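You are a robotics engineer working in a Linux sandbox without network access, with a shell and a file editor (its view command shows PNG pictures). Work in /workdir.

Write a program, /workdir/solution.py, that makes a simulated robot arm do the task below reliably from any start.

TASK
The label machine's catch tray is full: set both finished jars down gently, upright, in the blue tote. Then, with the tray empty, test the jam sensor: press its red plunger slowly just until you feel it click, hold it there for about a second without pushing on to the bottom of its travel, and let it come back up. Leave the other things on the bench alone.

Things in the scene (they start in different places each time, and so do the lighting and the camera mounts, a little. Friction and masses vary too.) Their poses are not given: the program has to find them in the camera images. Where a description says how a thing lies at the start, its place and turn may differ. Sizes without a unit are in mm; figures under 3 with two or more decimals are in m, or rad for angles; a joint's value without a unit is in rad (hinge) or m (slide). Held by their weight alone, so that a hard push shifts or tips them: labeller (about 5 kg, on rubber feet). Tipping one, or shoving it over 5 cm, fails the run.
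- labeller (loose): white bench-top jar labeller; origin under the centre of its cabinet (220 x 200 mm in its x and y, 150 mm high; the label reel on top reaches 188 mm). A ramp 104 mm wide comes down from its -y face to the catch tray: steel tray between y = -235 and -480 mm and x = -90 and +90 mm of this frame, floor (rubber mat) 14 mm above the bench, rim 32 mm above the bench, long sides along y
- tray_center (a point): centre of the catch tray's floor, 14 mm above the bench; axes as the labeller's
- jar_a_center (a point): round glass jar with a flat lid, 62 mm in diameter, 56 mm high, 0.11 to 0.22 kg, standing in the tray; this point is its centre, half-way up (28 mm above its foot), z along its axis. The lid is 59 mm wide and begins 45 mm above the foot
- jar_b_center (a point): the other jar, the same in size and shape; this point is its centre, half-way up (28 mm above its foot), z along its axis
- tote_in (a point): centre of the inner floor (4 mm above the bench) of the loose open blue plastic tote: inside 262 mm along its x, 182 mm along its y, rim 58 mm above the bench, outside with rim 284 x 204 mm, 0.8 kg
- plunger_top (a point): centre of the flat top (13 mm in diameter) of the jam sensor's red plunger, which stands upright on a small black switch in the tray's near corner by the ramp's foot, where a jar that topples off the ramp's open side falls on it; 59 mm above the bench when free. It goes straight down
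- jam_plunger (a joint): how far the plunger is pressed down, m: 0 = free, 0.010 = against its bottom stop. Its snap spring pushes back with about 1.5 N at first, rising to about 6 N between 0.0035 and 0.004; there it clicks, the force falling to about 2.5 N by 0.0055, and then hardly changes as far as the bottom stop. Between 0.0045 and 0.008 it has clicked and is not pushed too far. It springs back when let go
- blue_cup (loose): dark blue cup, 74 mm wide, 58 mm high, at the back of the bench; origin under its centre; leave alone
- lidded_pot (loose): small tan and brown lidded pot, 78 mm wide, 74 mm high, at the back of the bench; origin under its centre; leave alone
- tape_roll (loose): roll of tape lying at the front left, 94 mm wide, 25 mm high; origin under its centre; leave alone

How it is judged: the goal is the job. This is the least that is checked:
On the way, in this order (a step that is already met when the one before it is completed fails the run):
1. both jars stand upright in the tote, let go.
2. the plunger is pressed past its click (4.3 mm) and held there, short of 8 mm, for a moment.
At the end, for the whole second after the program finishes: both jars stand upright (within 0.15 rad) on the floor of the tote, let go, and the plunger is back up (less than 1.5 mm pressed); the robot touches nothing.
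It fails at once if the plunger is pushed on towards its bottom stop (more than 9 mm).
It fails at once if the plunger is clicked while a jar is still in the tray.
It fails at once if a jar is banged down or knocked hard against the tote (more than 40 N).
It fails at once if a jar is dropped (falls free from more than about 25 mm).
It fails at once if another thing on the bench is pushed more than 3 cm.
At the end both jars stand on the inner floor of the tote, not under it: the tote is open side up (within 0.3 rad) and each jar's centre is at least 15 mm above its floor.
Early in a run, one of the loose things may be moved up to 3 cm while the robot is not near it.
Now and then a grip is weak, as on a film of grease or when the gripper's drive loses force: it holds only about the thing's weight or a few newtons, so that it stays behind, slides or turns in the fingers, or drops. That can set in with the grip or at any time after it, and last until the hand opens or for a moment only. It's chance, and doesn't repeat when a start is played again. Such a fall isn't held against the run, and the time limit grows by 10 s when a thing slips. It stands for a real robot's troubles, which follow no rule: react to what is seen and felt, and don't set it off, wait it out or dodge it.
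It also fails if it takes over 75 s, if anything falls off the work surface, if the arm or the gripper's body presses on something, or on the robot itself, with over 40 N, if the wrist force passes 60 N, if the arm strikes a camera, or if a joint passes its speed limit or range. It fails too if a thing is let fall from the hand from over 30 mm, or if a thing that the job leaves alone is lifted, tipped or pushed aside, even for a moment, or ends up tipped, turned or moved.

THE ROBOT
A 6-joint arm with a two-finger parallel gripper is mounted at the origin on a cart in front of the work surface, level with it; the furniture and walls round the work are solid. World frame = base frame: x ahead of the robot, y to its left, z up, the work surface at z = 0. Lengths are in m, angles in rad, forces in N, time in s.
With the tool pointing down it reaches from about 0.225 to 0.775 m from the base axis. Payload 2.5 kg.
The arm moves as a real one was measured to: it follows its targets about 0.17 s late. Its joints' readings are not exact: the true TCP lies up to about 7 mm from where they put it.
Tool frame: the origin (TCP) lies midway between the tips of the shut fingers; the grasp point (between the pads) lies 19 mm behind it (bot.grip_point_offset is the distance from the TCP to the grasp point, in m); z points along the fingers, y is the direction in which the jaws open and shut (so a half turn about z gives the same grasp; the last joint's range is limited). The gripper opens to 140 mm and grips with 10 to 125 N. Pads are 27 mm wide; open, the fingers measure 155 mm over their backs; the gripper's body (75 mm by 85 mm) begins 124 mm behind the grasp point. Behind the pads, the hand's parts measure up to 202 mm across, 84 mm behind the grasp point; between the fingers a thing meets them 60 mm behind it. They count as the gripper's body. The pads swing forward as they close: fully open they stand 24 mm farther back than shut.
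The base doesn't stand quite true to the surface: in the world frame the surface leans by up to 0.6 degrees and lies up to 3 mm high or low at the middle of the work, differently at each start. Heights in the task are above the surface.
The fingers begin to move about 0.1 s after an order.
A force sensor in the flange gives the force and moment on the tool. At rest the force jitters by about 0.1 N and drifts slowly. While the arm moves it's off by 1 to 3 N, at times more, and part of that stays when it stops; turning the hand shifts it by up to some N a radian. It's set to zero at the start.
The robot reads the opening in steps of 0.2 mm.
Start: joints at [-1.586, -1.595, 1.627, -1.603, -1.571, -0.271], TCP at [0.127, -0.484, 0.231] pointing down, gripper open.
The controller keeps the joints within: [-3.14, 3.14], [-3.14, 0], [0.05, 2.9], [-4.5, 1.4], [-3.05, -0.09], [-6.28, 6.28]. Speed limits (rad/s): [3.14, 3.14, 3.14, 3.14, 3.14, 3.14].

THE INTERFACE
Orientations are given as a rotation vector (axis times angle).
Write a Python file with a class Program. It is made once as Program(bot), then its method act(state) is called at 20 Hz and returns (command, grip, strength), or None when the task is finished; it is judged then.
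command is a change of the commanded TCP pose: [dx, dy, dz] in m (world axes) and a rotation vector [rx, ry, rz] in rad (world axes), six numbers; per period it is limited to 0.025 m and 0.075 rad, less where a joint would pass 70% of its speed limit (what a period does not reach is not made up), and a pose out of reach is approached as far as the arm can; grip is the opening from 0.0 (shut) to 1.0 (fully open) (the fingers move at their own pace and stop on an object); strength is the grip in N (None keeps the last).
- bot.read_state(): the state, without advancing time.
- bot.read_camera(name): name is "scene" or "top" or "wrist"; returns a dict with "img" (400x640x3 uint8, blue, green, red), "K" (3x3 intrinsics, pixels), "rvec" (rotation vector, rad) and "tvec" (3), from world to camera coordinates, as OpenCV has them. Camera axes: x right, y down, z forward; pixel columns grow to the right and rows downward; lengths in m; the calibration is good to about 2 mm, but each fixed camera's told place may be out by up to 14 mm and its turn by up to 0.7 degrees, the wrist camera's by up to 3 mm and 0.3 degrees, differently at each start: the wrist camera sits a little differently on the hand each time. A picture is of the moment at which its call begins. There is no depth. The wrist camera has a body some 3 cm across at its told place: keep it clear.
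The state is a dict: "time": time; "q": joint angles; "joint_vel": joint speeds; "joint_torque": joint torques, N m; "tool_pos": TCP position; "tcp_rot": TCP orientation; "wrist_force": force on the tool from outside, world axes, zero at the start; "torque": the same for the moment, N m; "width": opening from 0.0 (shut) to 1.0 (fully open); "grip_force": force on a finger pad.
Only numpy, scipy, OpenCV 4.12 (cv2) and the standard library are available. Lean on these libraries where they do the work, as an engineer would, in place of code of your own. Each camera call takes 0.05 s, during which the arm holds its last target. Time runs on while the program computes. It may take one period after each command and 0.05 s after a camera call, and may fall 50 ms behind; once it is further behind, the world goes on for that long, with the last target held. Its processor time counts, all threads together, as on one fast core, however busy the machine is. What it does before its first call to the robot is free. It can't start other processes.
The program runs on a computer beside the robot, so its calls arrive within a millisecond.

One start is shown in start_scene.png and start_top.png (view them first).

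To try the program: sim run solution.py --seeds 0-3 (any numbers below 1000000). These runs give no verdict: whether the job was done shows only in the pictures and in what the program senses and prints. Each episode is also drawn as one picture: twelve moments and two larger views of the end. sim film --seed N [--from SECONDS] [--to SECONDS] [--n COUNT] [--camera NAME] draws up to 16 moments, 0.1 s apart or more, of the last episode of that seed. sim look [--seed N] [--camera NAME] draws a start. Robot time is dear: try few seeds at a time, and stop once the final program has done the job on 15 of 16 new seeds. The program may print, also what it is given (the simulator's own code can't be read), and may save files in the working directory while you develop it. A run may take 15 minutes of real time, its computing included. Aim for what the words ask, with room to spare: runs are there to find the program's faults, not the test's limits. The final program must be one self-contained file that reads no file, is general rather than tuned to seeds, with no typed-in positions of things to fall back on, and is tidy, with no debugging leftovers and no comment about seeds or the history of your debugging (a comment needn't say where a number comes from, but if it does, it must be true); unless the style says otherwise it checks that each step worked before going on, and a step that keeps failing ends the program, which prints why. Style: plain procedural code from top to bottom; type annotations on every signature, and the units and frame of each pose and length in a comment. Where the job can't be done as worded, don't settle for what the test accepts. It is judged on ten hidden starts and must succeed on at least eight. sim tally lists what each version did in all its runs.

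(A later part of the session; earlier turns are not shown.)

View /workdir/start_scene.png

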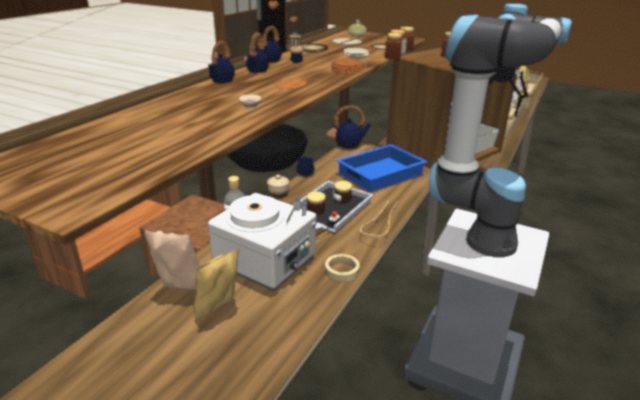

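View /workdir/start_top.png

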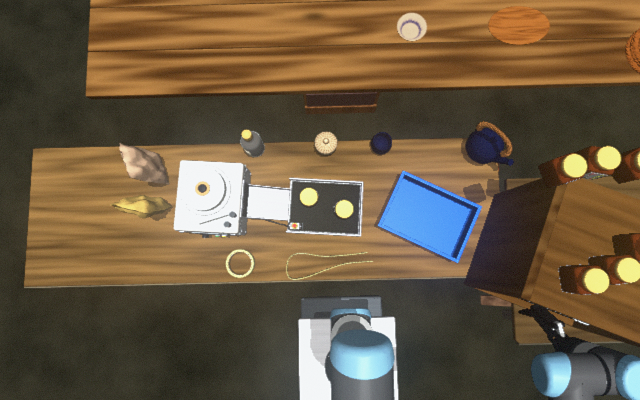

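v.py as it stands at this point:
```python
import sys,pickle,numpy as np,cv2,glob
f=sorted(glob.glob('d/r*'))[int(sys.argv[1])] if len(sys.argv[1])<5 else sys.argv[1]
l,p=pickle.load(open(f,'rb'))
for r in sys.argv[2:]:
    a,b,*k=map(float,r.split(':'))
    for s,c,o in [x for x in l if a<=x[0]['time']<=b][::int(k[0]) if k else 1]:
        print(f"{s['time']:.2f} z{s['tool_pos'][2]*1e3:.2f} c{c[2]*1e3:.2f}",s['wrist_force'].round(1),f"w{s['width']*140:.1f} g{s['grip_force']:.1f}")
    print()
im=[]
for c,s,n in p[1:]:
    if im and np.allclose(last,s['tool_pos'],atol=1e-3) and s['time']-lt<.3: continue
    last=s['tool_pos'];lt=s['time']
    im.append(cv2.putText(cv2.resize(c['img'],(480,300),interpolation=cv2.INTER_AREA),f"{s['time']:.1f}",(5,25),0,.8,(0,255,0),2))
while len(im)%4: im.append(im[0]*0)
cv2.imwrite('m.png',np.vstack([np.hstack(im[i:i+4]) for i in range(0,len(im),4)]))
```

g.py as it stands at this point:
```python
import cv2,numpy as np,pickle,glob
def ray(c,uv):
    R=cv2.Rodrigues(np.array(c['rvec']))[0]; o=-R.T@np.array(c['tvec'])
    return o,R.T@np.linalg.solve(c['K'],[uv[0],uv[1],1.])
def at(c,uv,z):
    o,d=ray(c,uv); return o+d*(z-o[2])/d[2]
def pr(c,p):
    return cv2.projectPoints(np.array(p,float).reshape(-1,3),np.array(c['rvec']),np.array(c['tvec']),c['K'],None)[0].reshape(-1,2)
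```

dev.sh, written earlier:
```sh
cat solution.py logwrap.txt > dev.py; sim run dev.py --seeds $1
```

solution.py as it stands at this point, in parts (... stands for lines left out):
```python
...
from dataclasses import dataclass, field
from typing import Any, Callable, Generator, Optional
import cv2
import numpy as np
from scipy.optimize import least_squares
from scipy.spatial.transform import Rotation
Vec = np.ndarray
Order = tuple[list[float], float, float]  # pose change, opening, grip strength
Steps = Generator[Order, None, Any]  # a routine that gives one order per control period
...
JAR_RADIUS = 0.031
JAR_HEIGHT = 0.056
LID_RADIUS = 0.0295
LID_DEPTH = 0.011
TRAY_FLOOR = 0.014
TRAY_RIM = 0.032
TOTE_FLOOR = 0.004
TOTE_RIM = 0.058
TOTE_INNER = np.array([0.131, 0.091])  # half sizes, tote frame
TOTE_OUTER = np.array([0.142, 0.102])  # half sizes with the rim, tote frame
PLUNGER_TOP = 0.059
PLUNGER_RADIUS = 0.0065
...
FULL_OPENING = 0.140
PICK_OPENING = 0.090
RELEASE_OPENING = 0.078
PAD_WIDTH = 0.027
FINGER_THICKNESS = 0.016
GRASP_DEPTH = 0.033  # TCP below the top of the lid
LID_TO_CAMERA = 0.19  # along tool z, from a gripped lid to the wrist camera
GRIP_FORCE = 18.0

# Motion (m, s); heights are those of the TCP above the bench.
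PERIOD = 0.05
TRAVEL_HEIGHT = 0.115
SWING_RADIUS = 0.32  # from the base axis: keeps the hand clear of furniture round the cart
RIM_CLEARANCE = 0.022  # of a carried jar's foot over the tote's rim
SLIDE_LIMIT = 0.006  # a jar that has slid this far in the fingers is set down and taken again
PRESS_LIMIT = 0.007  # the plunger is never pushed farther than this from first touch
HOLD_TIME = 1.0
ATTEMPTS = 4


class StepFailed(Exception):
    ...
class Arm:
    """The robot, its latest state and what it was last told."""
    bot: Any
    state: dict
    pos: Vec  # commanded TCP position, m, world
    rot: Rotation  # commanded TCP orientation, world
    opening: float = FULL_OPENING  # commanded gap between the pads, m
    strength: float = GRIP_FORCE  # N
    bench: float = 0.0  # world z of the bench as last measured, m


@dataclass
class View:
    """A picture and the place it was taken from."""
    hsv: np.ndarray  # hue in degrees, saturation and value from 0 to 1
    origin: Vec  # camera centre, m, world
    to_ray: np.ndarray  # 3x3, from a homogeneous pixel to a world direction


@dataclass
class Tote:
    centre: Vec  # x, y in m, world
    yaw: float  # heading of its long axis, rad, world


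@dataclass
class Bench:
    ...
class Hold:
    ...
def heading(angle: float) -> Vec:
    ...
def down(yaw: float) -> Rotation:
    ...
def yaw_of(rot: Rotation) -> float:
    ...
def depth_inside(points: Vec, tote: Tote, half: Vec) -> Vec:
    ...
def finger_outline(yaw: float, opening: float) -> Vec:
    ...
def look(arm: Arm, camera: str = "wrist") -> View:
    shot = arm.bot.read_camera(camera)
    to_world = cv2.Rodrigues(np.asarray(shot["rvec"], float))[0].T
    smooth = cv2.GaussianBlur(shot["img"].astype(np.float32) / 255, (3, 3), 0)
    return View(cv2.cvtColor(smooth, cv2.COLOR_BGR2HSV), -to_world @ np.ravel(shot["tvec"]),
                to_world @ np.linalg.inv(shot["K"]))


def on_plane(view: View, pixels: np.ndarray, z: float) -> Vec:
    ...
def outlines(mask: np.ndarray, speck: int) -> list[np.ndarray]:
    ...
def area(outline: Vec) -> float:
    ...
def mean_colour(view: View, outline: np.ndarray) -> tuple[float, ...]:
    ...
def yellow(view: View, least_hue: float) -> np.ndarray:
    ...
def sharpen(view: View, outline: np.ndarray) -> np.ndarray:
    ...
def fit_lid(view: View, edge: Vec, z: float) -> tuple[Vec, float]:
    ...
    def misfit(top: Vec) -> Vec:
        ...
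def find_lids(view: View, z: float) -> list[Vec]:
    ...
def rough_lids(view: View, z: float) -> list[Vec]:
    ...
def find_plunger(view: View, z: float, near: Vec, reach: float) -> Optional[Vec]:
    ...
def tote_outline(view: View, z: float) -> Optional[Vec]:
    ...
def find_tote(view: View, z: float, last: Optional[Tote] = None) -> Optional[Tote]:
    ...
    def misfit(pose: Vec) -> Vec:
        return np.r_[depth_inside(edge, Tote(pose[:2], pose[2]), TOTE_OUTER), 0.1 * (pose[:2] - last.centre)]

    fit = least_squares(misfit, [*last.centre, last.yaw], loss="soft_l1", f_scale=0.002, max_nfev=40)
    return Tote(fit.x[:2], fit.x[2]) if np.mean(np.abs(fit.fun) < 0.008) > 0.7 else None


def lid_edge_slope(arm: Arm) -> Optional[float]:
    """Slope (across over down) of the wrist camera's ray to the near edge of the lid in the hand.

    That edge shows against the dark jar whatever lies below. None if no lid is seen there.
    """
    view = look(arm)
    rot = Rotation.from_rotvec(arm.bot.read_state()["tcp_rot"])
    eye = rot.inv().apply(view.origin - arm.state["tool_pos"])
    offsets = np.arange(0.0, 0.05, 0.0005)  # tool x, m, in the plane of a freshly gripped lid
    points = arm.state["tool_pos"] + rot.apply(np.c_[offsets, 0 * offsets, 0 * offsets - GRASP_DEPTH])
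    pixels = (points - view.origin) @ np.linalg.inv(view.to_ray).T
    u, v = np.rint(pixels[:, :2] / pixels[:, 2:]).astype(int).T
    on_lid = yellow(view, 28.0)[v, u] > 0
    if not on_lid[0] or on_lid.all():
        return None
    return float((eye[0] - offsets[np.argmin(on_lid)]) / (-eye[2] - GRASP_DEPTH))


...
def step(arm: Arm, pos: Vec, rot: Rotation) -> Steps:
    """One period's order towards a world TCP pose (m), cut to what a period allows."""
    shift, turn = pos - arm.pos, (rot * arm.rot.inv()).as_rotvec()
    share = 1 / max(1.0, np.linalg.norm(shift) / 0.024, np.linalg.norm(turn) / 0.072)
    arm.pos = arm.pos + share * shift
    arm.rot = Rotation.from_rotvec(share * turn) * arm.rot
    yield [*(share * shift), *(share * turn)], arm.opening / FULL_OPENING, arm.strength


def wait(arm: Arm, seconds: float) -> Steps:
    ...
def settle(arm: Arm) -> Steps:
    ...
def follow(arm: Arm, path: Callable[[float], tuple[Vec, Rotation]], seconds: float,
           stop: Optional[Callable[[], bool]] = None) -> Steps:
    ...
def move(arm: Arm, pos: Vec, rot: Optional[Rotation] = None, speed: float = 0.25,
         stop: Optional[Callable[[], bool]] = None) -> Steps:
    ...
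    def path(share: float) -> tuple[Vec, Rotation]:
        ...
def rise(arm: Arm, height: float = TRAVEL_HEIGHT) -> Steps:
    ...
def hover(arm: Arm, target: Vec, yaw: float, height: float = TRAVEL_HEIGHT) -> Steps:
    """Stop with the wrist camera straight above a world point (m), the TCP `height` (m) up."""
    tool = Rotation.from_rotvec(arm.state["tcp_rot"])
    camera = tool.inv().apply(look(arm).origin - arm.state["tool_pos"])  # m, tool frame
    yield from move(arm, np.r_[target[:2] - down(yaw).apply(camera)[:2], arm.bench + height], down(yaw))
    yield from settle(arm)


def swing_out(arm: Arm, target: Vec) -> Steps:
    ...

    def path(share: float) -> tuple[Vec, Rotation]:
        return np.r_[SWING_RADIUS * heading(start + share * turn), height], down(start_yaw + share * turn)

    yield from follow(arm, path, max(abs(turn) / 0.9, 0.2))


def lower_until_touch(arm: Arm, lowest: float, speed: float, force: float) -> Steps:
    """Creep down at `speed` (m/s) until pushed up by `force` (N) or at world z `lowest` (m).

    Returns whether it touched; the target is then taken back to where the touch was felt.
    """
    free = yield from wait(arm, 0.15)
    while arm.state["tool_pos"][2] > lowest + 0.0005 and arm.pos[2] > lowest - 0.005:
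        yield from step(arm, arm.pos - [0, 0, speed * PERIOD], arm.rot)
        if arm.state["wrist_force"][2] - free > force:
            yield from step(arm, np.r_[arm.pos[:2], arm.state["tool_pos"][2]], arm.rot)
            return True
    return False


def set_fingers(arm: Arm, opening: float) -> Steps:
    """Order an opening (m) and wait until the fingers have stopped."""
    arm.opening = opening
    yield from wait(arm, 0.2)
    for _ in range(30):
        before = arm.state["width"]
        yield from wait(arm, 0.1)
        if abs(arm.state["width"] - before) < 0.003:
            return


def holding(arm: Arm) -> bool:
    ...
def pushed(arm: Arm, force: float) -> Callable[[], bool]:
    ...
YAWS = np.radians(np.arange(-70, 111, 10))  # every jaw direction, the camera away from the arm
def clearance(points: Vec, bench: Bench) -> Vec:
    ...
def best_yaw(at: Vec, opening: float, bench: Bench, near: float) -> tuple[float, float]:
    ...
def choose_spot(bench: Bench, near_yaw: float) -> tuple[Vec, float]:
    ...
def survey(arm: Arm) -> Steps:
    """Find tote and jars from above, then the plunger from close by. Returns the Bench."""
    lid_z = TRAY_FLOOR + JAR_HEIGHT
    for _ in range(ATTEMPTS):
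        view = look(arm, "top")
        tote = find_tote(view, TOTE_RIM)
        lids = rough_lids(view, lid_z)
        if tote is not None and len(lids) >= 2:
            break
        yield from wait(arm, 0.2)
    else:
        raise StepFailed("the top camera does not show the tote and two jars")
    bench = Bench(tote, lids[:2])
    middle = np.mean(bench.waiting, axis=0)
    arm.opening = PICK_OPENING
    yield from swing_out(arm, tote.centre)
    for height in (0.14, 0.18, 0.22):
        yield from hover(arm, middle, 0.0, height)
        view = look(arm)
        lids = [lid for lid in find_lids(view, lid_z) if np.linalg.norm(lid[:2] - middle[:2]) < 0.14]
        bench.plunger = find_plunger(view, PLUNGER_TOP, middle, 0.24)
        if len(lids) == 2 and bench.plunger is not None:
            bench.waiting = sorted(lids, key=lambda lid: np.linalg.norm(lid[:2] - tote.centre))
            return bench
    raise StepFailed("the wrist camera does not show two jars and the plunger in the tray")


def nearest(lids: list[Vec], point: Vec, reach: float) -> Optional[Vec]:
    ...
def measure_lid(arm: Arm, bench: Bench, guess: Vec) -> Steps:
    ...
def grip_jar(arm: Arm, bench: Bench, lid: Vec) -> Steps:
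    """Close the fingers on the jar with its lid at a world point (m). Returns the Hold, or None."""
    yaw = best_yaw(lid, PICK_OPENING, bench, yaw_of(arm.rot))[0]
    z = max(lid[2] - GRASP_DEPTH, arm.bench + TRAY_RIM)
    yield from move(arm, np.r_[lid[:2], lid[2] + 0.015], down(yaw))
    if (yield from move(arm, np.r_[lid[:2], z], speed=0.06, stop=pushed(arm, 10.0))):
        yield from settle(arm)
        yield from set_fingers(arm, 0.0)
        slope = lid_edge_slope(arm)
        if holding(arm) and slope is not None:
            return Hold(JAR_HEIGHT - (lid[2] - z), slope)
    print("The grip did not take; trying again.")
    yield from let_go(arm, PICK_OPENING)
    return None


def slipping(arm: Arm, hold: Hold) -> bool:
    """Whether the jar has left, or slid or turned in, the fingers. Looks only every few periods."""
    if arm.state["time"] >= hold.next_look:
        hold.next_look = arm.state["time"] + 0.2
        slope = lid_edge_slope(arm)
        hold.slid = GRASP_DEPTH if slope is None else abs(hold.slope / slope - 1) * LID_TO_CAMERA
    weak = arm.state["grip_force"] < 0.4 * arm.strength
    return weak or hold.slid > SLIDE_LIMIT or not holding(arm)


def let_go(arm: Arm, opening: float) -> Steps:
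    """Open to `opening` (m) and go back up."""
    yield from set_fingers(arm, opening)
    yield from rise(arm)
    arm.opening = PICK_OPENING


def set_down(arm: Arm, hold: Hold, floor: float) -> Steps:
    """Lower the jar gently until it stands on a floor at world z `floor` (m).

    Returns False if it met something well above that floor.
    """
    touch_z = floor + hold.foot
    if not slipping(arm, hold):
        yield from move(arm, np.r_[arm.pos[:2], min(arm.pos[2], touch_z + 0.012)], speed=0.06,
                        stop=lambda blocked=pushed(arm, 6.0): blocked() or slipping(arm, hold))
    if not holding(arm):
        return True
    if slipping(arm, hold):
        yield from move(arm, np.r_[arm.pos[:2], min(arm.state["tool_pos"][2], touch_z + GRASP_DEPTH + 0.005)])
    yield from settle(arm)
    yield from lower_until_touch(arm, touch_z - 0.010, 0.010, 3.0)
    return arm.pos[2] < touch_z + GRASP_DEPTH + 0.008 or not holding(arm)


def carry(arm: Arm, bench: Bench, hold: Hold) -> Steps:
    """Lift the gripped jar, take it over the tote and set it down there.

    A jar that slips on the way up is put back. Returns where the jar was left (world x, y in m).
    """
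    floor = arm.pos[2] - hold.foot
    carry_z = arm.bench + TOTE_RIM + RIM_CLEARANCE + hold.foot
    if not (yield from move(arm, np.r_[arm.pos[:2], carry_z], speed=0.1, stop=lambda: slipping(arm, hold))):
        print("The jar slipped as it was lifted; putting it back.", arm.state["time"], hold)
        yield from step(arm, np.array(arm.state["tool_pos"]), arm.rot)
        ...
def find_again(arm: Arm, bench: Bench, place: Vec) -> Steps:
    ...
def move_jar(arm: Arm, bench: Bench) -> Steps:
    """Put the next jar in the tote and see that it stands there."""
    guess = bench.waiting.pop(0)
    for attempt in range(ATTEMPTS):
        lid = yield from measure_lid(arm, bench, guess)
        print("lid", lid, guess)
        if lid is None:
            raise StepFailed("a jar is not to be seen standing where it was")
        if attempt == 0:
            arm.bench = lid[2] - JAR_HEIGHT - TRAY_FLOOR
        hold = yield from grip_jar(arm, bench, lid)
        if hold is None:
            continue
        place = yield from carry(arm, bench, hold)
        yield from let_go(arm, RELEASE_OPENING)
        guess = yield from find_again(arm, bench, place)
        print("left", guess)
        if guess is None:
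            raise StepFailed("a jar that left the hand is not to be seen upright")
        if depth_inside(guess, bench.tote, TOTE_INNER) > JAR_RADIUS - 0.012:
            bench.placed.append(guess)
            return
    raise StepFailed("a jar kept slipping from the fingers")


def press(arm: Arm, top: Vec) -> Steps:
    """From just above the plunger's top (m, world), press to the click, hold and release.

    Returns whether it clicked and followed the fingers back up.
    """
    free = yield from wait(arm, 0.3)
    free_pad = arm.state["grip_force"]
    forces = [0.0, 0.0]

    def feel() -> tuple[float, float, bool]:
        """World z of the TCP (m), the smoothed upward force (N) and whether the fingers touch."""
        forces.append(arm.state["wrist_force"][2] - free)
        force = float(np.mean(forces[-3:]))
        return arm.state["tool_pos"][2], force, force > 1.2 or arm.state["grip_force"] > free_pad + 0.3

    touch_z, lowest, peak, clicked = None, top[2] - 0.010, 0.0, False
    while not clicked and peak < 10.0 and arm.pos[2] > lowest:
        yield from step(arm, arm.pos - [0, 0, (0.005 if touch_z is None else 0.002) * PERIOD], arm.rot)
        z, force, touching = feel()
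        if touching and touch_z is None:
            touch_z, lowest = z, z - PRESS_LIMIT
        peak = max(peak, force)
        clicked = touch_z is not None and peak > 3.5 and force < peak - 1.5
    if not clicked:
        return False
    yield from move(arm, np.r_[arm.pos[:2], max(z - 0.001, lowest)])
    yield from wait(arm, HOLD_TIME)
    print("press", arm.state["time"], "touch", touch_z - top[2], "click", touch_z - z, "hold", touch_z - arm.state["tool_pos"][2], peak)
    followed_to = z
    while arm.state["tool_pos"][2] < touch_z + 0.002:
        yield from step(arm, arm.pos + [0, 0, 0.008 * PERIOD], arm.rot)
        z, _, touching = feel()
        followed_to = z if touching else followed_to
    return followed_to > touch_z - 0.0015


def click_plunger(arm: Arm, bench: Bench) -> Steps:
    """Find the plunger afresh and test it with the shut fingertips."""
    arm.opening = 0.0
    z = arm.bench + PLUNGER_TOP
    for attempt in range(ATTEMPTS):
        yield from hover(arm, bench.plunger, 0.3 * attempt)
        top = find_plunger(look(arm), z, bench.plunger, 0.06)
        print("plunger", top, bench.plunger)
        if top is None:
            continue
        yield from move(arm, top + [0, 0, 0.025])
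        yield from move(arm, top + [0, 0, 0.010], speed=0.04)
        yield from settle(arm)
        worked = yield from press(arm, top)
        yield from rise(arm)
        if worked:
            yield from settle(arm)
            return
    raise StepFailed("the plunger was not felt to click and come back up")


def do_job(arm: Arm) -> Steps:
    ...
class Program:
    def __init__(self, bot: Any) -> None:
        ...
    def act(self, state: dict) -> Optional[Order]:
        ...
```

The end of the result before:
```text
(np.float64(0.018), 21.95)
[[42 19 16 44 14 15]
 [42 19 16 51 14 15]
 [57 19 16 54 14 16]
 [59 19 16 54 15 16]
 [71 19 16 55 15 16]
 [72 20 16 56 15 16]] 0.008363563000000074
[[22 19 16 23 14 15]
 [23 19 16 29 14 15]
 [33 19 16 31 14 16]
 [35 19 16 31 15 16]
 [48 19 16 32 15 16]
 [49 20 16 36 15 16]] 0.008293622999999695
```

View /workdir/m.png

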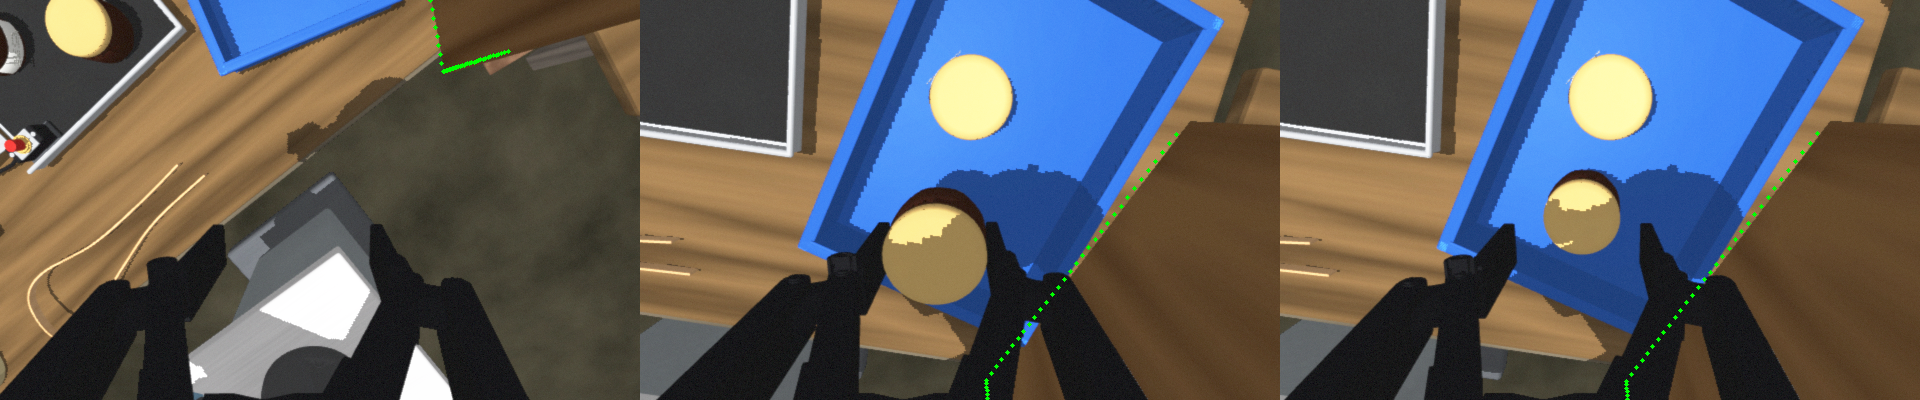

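```bash
cd /workdir; for s in 20 25 37 45; do sh dev.sh $s; done
```

```text
seed 20: ran (35.95 s)
  peaks (forces smoothed over 0.04 s; joint_speed as a share of its limit): {'wrist_N': 14.7, 'joint_speed': 0.49}
  printed:
    /workdir/d/r1799224307_623.pkl
    lid [ 0.50296454 -0.06019141  0.07504331] [ 0.5037179  -0.06025913  0.07440685]
    tote 9.15 Tote(centre=array([ 0.48102227, -0.29093731]), yaw=np.float64(1.3875682258739979)) Tote(centre=array([ 0.48454183, -0.30143487]), yaw=np.float64(1.3874491114825034))
    down 11.9 [ 0.53801436 -0.25439565  0.03957764] 0.0075343298617001255 Hold(foot=np.float64(0.023), slope=0.2510409737395183, slid=0.004063687700208136, next_look=11.049999999999999)
    left [ 0.53637722 -0.25289339  0.05948931]
    lid [0.51885127 0.03032781 0.0694077 ] [0.51875106 0.03137173 0.07245945]
    tote 19.75 Tote(centre=array([ 0.48454183, -0.30143487]), yaw=np.float64(1.3874491114825034)) Tote(centre=array([ 0.48606321, -0.30319665]), yaw=np.float64(1.3865198305975248))
    down 23.05 [ 0.45306935 -0.24008242  0.02751911] 0.0011114097557583958 Hold(foot=np.float64(0.023), slope=0.2615147914945031, slid=0.0018198407314295728, next_look=21.55)
    left [ 0.45136324 -0.23896418  0.05824607]
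    plunger [0.45132179 0.12621004 0.0584077 ] [0.44985079 0.12679783 0.059     ]
    press 32.7 touch 0.004819917222192167 click 0.004904045918359551 hold 0.0057601810816424875 5.969717993033387
    Done: both jars are in the tote and the jam sensor clicked.
seed 20 drawn, picture: /workdir/pics/film_5_20.png
1 run
seed 25: ran (38.0 s)
  peaks (forces smoothed over 0.04 s; joint_speed as a share of its limit): {'wrist_N': 9.87, 'joint_speed': 0.53}
  printed:
    /workdir/d/r1799224348_175.pkl
    lid [ 0.56139144 -0.04304159  0.07289091] [ 0.56146653 -0.04341513  0.07455714]
    tote 9.2 Tote(centre=array([ 0.51051154, -0.27881847]), yaw=np.float64(2.868771416308522)) Tote(centre=array([ 0.53777617, -0.2920567 ]), yaw=np.float64(2.8622001249622753))
    down 12.75 [ 0.56336725 -0.25362369  0.03086722] 0.0009763079756058713 Hold(foot=np.float64(0.023), slope=0.26155181562168156, slid=3.578373488307141e-05, next_look=11.25)
    left [ 0.55929538 -0.25453652  0.05807949]
    lid [0.57570954 0.08073171 0.07467616] [0.57757832 0.08611714 0.07165563]
    tote 20.85 Tote(centre=array([ 0.53777617, -0.2920567 ]), yaw=np.float64(2.8622001249622753)) Tote(centre=array([ 0.53902378, -0.29073961]), yaw=np.float64(2.860174120184098))
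    down 24.15 [ 0.47788722 -0.25016473  0.03278589] 0.0011097224638416166 Hold(foot=np.float64(0.023), slope=0.2562753302231313, slid=0.0019218399254848073, next_look=22.65)
    left [ 0.47484808 -0.24799347  0.05897681]
    plunger [0.487599   0.12747919 0.06367616] [0.48749277 0.12782421 0.059     ]
    press 34.7 touch 0.0005449969637629504 click 0.004855605510752738 hold 0.005716909805766647 5.954322192486921
    Done: both jars are in the tote and the jam sensor clicked.
seed 25 drawn, picture: /workdir/pics/film_6_25.png
1 run
seed 37: ran (37.65 s)
  peaks (forces smoothed over 0.04 s; joint_speed as a share of its limit): {'wrist_N': 22.56, 'joint_speed': 0.42}
  printed:
    /workdir/d/r1799224396_883.pkl
    lid [ 0.56827018 -0.06505453  0.07076752] [ 0.56762101 -0.06533011  0.06964555]
    tote 9.55 Tote(centre=array([ 0.4625342 , -0.23175997]), yaw=np.float64(0.008704798397684711)) Tote(centre=array([ 0.43464921, -0.24939238]), yaw=np.float64(0.008987273745012755))
    down 13.2 [ 0.4062549  -0.2056458   0.02831249] 0.0005449695305365498 Hold(foot=np.float64(0.023), slope=0.2588987901013491, slid=0.001883797151460992, next_look=11.649999999999999)
    left [ 0.40679254 -0.20280622  0.05387565]
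    lid [0.59597777 0.02922755 0.07004773] [0.59632273 0.03119341 0.06801106]
    tote 21.25 Tote(centre=array([ 0.43464921, -0.24939238]), yaw=np.float64(0.008987273745012755)) Tote(centre=array([ 0.43412513, -0.24892493]), yaw=np.float64(0.006507100911433744))
    down 24.45 [ 0.49698064 -0.22651546  0.02921637] 0.0021686358337766835 Hold(foot=np.float64(0.023), slope=0.25899853356434005, slid=0.00010677876984768186, next_look=23.05)
    left [ 0.49632338 -0.22386825  0.05296421]
    plunger [0.5032236  0.11169363 0.05904773] [0.5031746  0.11102637 0.059     ]
    press 34.35 touch 0.003056614137395025 click 0.004972466107795635 hold 0.005825478017357492 5.433333854728631
    Done: both jars are in the tote and the jam sensor clicked.
seed 37 drawn, picture: /workdir/pics/film_7_37.png
1 run
seed 45: ran (38.3 s)
  peaks (forces smoothed over 0.04 s; joint_speed as a share of its limit): {'wrist_N': 11.51, 'joint_speed': 0.41}
  printed:
    /workdir/d/r1799224438_431.pkl
    lid [0.53808231 0.02715355 0.07470544] [0.53801012 0.02667079 0.0758906 ]
    tote 9.35 Tote(centre=array([ 0.50588178, -0.25176775]), yaw=np.float64(1.6603791918400856)) Tote(centre=array([ 0.47680375, -0.25966523]), yaw=np.float64(1.6618593833258357))
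    down 13.0 [ 0.42789358 -0.2078985   0.03165996] -4.547202037045485e-05 Hold(foot=np.float64(0.023), slope=0.256300400301283, slid=8.469489800800201e-05, next_look=11.399999999999999)
    left [ 0.42585101 -0.20706681  0.05674519]
    lid [0.5136735  0.11490046 0.07479954] [0.5129944  0.11732243 0.07204585]
    tote 21.2 Tote(centre=array([ 0.47680375, -0.25966523]), yaw=np.float64(1.6618593833258357)) Tote(centre=array([ 0.47699897, -0.25947428]), yaw=np.float64(1.6604353339323303))
    down 24.6 [ 0.51580925 -0.19976028  0.03186913] 6.958772337124601e-05 Hold(foot=np.float64(0.023), slope=0.25624349186456064, slid=1.2068487562255648e-05, next_look=23.0)
    left [ 0.51379129 -0.19895554  0.05667282]
    plunger [0.45381836 0.18642982 0.06379954] [0.45356636 0.18713142 0.059     ]
    press 34.95 touch 0.0020362571673562535 click 0.00508218914917638 hold 0.005941749051878581 6.068683212043084
    Done: both jars are in the tote and the jam sensor clicked.
seed 45 drawn, picture: /workdir/pics/film_8_45.png
1 run
```

```bash
cd /workdir; python3 v.py -4 6:12.3:2; cp m.png z.png; python3 - <<'E'
import pickle,glob,numpy as np
l,p=pickle.load(open(sorted(glob.glob('d/r*'))[-2],'rb'))
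F=np.array([s['wrist_force'] for s,_,_ in l]);i=np.argmax(np.linalg.norm(F,axis=1))
for s,c,o in l[i-5:i+10]: print(s['time'],s['tool_pos'].round(4),s['wrist_force'].round(1),round(s['width']*140,1),round(s['grip_force'],1))
E
```

View /workdir/z.png

```text
6.00 z62.08 c46.47 [-2.7 -6.9  0.3] w89.9 g0.0
6.10 z54.10 c42.58 [-2.6 -6.5 -0. ] w89.9 g0.0
6.20 z47.78 c42.04 [-2.4 -7.1  0.3] w89.9 g0.0
6.30 z44.04 c42.04 [-3.2 -6.7  0.5] w89.9 g0.0
6.40 z42.62 c42.04 [-2.4 -6.9  0.1] w89.9 g0.0
6.50 z42.21 c42.04 [-2.4 -6.8  0.4] w89.9 g0.0
6.60 z42.10 c42.04 [-2.3 -7.2  0.2] w80.0 g0.0
6.70 z42.23 c42.04 [-4.9 -6.3  5.3] w60.7 g19.1
6.80 z42.25 c42.04 [-3.7 -6.8  4.5] w60.7 g19.0
6.95 z42.26 c45.70 [-4.1 -6.9  3.8] w60.7 g19.0
7.10 z43.03 c55.13 [-2.7 -7.2 -1.7] w60.7 g18.6
7.25 z50.22 c68.02 [-2.3 -7.1 -1.5] w60.7 g18.6
7.35 z57.24 c82.07 [-2.6 -6.4 -2.2] w60.7 g18.6
7.50 z73.73 c94.96 [-2.4 -7.  -0.3] w60.7 g18.7
7.60 z83.28 c104.39 [-1.8 -7.3 -1.9] w60.7 g18.6
7.75 z98.08 c108.04 [-2.4 -7.1 -0.4] w60.7 g18.6
7.85 z103.70 c108.04 [-2.5 -6.7 -1.3] w60.7 g18.6
7.95 z106.59 c108.04 [-2.8 -6.  -1.3] w60.7 g18.6
8.05 z107.58 c108.04 [-2.8 -4.9 -1.2] w60.7 g18.6
8.15 z107.87 c108.04 [-2.4 -5.  -1.2] w60.7 g18.6
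8.25 z108.01 c108.04 [-3.  -5.5 -1.1] w60.7 g18.6
8.35 z108.07 c108.04 [-3.7 -5.  -0.2] w60.7 g18.6
8.45 z108.09 c108.04 [-3.1 -5.5 -1. ] w60.7 g18.6
8.55 z108.10 c108.04 [-4.  -5.3 -1.5] w60.7 g18.6
8.65 z108.07 c108.04 [-3.7 -4.3 -1.8] w60.7 g18.6
8.75 z107.98 c108.04 [-3.6 -5.1 -1.2] w60.7 g18.6
8.85 z107.88 c108.04 [-4.3 -4.6 -0.8] w60.7 g18.6
8.95 z107.86 c108.04 [-3.5 -3.9 -1.2] w60.7 g18.6
9.05 z107.86 c108.04 [-3.1 -3.5 -1.3] w60.7 g18.6
9.15 z107.89 c108.04 [-3.6 -3.2 -1.3] w60.7 g16.1
9.30 z107.91 c108.04 [-3.2 -2.2 -1. ] w60.4 g19.8
9.40 z107.96 c108.04 [-3.7 -2.6 -0.5] w60.4 g19.8
9.55 z107.92 c106.55 [-2.8 -3.8 -1.1] w60.4 g19.8
9.65 z107.56 c102.47 [-3.8 -3.4 -1.1] w60.4 g19.8
9.80 z105.11 c96.36 [-3.6 -3.1 -0.6] w60.4 g19.8
9.95 z99.52 c88.81 [-3.2 -3.6 -1.3] w60.4 g19.8
10.05 z95.05 c80.39 [-3.  -2.9 -0.5] w60.4 g19.8
10.20 z86.45 c71.69 [-3.2 -3.2 -1.2] w60.4 g19.8
10.35 z76.55 c63.28 [-3.5 -3.8 -1. ] w60.4 g19.8
10.45 z70.60 c55.73 [-3.7 -3.4 -0.3] w60.4 g19.8
10.60 z61.34 c49.62 [-3.3 -3.5 -1. ] w60.4 g19.8
10.75 z53.20 c45.53 [-3.5 -3.3 -1.1] w60.4 g19.8
10.85 z49.35 c44.04 [-3.6 -3.2 -0.9] w60.4 g19.8
11.00 z45.31 c44.04 [-3.3 -3.6 -1.2] w60.4 g19.8
11.10 z44.35 c44.04 [-3.9 -3.9 -1. ] w60.4 g19.8
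11.20 z44.05 c44.04 [-3.6 -3.4 -0.6] w60.4 g19.8
11.30 z43.95 c43.04 [-3.8 -3.5 -0.8] w60.4 g19.8
11.40 z43.65 c42.04 [-3.6 -3.8 -0.6] w60.4 g19.8
11.50 z42.89 c41.04 [-3.3 -3.4 -1.1] w60.4 g19.8
11.60 z41.93 c40.04 [-3.6 -3.1 -0.9] w60.4 g19.8
11.70 z40.98 c39.04 [-3.1 -3.6 -0.7] w60.4 g19.8
11.80 z39.99 c38.04 [-3.3 -2.9 -0.9] w60.4 g19.8
11.90 z39.47 c39.58 [-6.6 -0.5 11.3] w60.4 g20.6
12.00 z39.60 c39.58 [-4.9 -2.2  5.2] w60.4 g20.2
12.10 z39.48 c39.58 [-3.7 -3.4  0.5] w77.6 g0.0
12.20 z39.55 c40.93 [-3.7 -3.4  0.4] w78.0 g0.0
12.30 z39.76 c50.46 [-3.8 -3.8 -0.2] w78.0 g0.0

12.95 [ 0.4062 -0.2056  0.0302] [-0.4  0.1 -1.1] 60.7 19.4
13.0 [ 0.4062 -0.2056  0.0297] [-0.2  0.1 -1.1] 60.7 19.4
13.05 [ 0.4062 -0.2056  0.0292] [ 0.  -0.  -1.2] 60.7 19.4
13.1 [ 0.4062 -0.2056  0.0287] [-0.2 -0.  -1.2] 60.7 19.4
13.15 [ 0.4062 -0.2056  0.0283] [-3.6  3.7 12.3] 60.7 20.4
13.2 [ 0.4063 -0.2056  0.0282] [-7.7  7.1 24.2] 60.7 21.2
13.25 [ 0.4063 -0.2056  0.0283] [-6.7  6.  19.3] 60.7 20.9
13.3 [ 0.4063 -0.2057  0.0284] [-2.6  2.2  9.1] 60.7 20.1
13.35 [ 0.4063 -0.2057  0.0282] [-0.2 -0.2  0.6] 70.6 0.0
13.4 [ 0.4063 -0.2057  0.0282] [-0.1 -0.3  0.4] 77.6 0.0
13.45 [ 0.4063 -0.2057  0.0283] [ 0.  -0.2  0. ] 78.0 0.0
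13.5 [ 0.4063 -0.2057  0.0283] [ 0.2 -0.4  0.4] 78.0 0.0
13.55 [ 0.4062 -0.2057  0.0283] [ 0.  -0.   0.2] 78.0 0.0
13.6 [ 0.4062 -0.2056  0.0285] [-0.2 -0.4  0. ] 78.0 0.0
13.65 [ 0.4062 -0.2056  0.0294] [-0.2 -0.5 -0.4] 78.0 0.0
```

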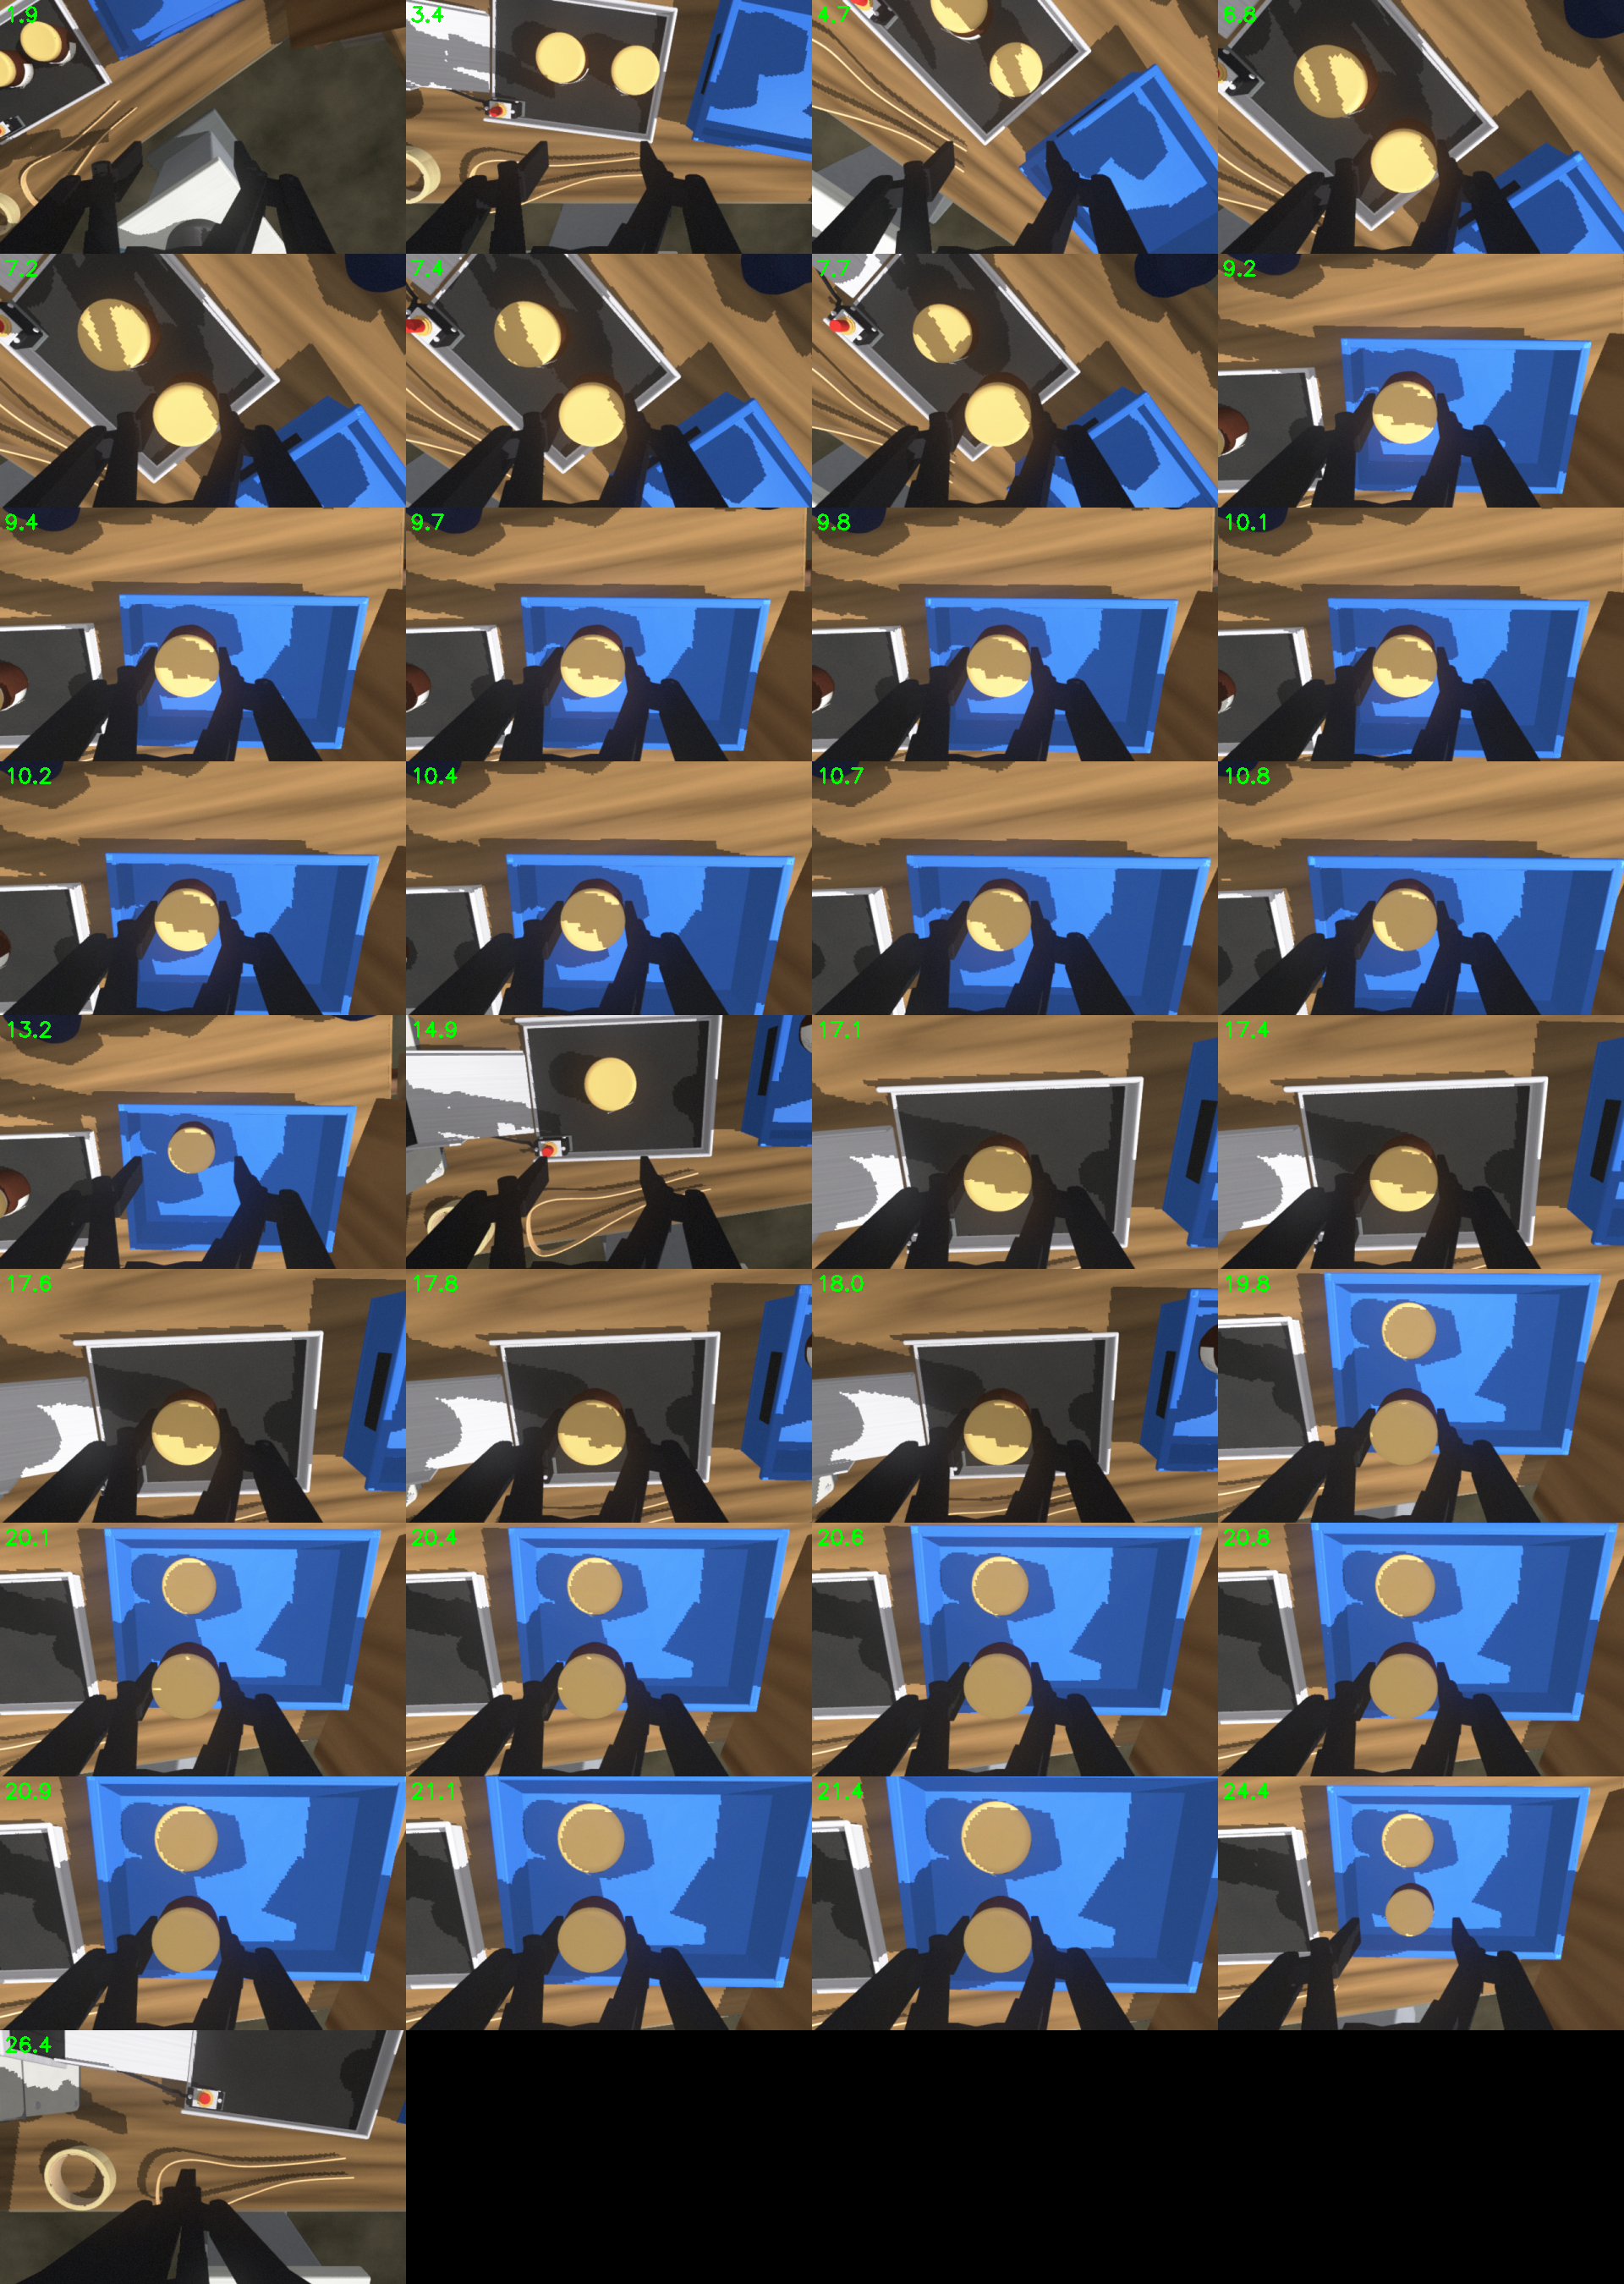

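```bash
cd /workdir; python3 - <<'E'
s=open('solution.py').read()
def cut(a,b,new):
    global s
    i=s.index(a);j=s.index(b,i);s=s[:i]+new+s[j:]
def rep(a,b):
    global s
    assert a in s,a
    s=s.replace(a,b)
cut('def lower_until_touch','def set_fingers','')
cut('def slipping','def let_go','''def watch(arm: Arm, hold: Hold) -> None:
    """Every few periods, look how far the jar has slid or turned in the fingers."""
    if arm.state["time"] >= hold.next_look:
        hold.next_look = arm.state["time"] + 0.2
        slope = lid_edge_slope(look(arm))
        seen = GRASP_DEPTH if slope is None else abs(hold.slope / slope - 1) * LID_TO_CAMERA
        hold.slid = min(seen, GRASP_DEPTH)


def slipping(arm: Arm, hold: Hold) -> bool:
    """Whether the grip has gone slack, or the jar has left it or moved far in it."""
    watch(arm, hold)
    return not holding(arm) or arm.state["grip_force"] < 0.4 * GRIP_FORCE or hold.slid > SLIDE_LIMIT


''')
cut('def set_down','def carry','''def set_down(arm: Arm, hold: Hold, floor: float) -> Steps:
    """Lower the jar, ever more slowly, until it stands on a floor at world z `floor` (m).

    Returns False if it is still in the hand and not down, having met something above that floor.
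    """
    touch_z = floor + hold.foot  # of the TCP, had the jar not slid
    free = yield from wait(arm, 0.3)
    for _ in range(round(15.0 / PERIOD)):
        if not holding(arm) or arm.pos[2] < touch_z + 0.5 * hold.slid - 0.010:
            return True
        watch(arm, hold)
        gap = arm.pos[2] - touch_z - min(1.5 * hold.slid, GRASP_DEPTH)  # least room under the jar
        speed = np.clip(4.0 * (gap - 0.004), TOUCH_SPEED, 0.09)
        yield from step(arm, arm.pos - [0, 0, speed * PERIOD], arm.rot)
        if arm.state["wrist_force"][2] - free > 2.5:
            yield from step(arm, np.r_[arm.pos[:2], arm.state["tool_pos"][2]], arm.rot)
            yield from wait(arm, 0.15)
            if (yield from wait(arm, 0.15)) - free > 0.8:
                return gap < 0.015
    return False


''')
cut('def lid_edge_slope','    offsets =','''def lid_edge_slope(view: View) -> Optional[float]:
    """Slope (across over down) of the wrist camera's ray to the near edge of the lid in the hand.

    That edge shows against the dark jar whatever lies below. None if no lid is seen there.
    """
    eye = view.tool_rot.inv().apply(view.origin - view.tool_pos)  # m, tool frame
''')
rep('arm.state["tool_pos"] + rot.apply(np.c_','view.tool_pos + view.tool_rot.apply(np.c_')
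rep('lid_edge_slope(arm)','lid_edge_slope(look(arm))')
rep('''to a world direction
''','''to a world direction
    tool_pos: Vec  # TCP position at that moment, m, world
    tool_rot: Rotation  # TCP orientation at that moment, world
''')
rep('''    shot = arm''','''    """Take a picture."""
    state = arm.bot.read_state()
    shot = arm''')
rep('''np.linalg.inv(shot["K"]))''','''np.linalg.inv(shot["K"]), state["tool_pos"], Rotation.from_rotvec(state["tcp_rot"]))''')
rep('''    tool = Rotation.from_rotvec(arm.state["tcp_rot"])
    camera = tool.inv().apply(look(arm).origin - arm.state["tool_pos"])  # m, tool frame
''','''    view = look(arm)
    camera = view.tool_rot.inv().apply(view.origin - view.tool_pos)  # m, tool frame
''')
rep('    strength: float = GRIP_FORCE  # N\n','');rep('arm.strength','GRIP_FORCE')
rep('RIM_CLEARANCE = 0.022','RIM_CLEARANCE = 0.030');rep('SLIDE_LIMIT = 0.006','TOUCH_SPEED = 0.005  # m/s\nSLIDE_LIMIT = 0.010')
rep('''JAR_RADIUS - 0.012:''','''JAR_RADIUS - 0.012 and guess[2] < arm.bench + TOTE_RIM + 0.018:''')
rep('top + [0, 0, 0.010], speed','top + [0, 0, 0.012], speed');rep('top[2] - 0.010','top[2] - 0.012');rep('(0.005 if touch_z','(TOUCH_SPEED if touch_z')
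rep('max(z - 0.001, lowest)','max(z - 0.0013, lowest)')
open('solution.py','w').write(s)
E
cat > t4.py <<'E'
from g import *
import solution as S,sys
class A: pass
def V(c,st):
    a=A();a.bot=A();a.bot.read_camera=lambda n:c;a.bot.read_state=lambda:st;return S.look(a)
f0=S.fit_lid;L=[]
def f(*a):
    r=f0(*a);L.append(round(r[1],2));return r
S.fit_lid=f
for fn in sorted(glob.glob('d/r*'))[int(sys.argv[1]):]:
    l,p=pickle.load(open(fn,'rb'));print(fn);s0=None;o=[]
    for c,st,n in p[1:]:
        v=V(c,st)
        if 50<st['width']*140<70:
            sl=S.lid_edge_slope(v);s0=s0 or sl;o.append(None if sl is None else round((s0/sl-1)*190))
        else:
            s0=None
            if np.abs(st['joint_vel']).max()<.03 and st['width']>.1: L.clear();o.append((len(S.find_lids(v,.065)),L[:]))
    print(*o)
E
python3 t4.py 0
```

```text
d/r1799224147_538.pkl
(2, [1.0, 0.97, 0.17]) (2, [1.0, 0.96, 0.13]) (1, [1.0, 0.67, 0.67]) 0 0 0 0 (1, [1.0]) (1, [1.0]) (1, [1.0, 0.2]) 0 0 -2 -2 (1, [1.0, 0.32]) (1, [1.0])
d/r1799224307_623.pkl
(2, [0.99, 0.99, 0.52]) (2, [1.0, 0.98, 0.52]) (1, [1.0, 0.12, 0.22]) 0 0 0 0 0 4 4 4 4 4 4 4 4 4 (1, [1.0]) (1, [1.0]) (1, [1.0, 0.18]) 0 0 0 0 0 -2 0 -2 -2 -2 -2 -2 -2 -2 -2 (2, [1.0, 1.0, 0.21]) (2, [1.0, 1.0, 0.21])
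d/r1799224348_175.pkl
(2, [0.99, 1.0, 0.13, 0.34]) (2, [0.98, 1.0, 0.35]) (2, [0.99, 0.86]) 0 0 0 0 0 0 0 0 0 0 0 0 0 0 (1, [0.93, 0.14]) (1, [0.93, 0.14]) (2, [0.65, 1.0, 0.87, 0.14]) 0 0 0 0 0 0 2 0 2 2 0 0 2 2 2 (2, [1.0, 0.96]) (2, [1.0, 0.96, 0.11])
d/r1799224396_883.pkl
(2, [0.81, 1.0, 0.86, 0.17, 0.18]) (2, [0.84, 1.0, 0.86, 0.14, 0.19]) (2, [0.89, 0.98, 0.11, 0.17, 0.15]) 0 0 0 0 0 0 0 0 0 0 0 -2 -2 -2 (1, [0.76, 1.0]) (1, [0.76, 1.0]) (1, [0.98, 0.25]) 0 0 0 0 0 0 0 0 0 0 0 0 0 0 0 (1, [0.59, 1.0, 0.6]) (1, [0.61, 1.0, 0.63])
d/r1799224438_431.pkl
(2, [0.99, 0.99, 0.24]) (2, [1.0, 0.97, 0.14, 0.22]) (2, [0.87, 1.0, 0.23]) 0 0 0 0 0 0 0 0 0 0 0 0 0 0 (1, [0.99, 0.11, 0.09]) (1, [0.99, 0.32]) (1, [1.0, 0.12, 0.26, 0.14]) 0 0 0 0 0 0 0 0 0 0 0 0 0 0 0 (2, [1.0, 0.99]) (2, [1.0, 1.0])
```

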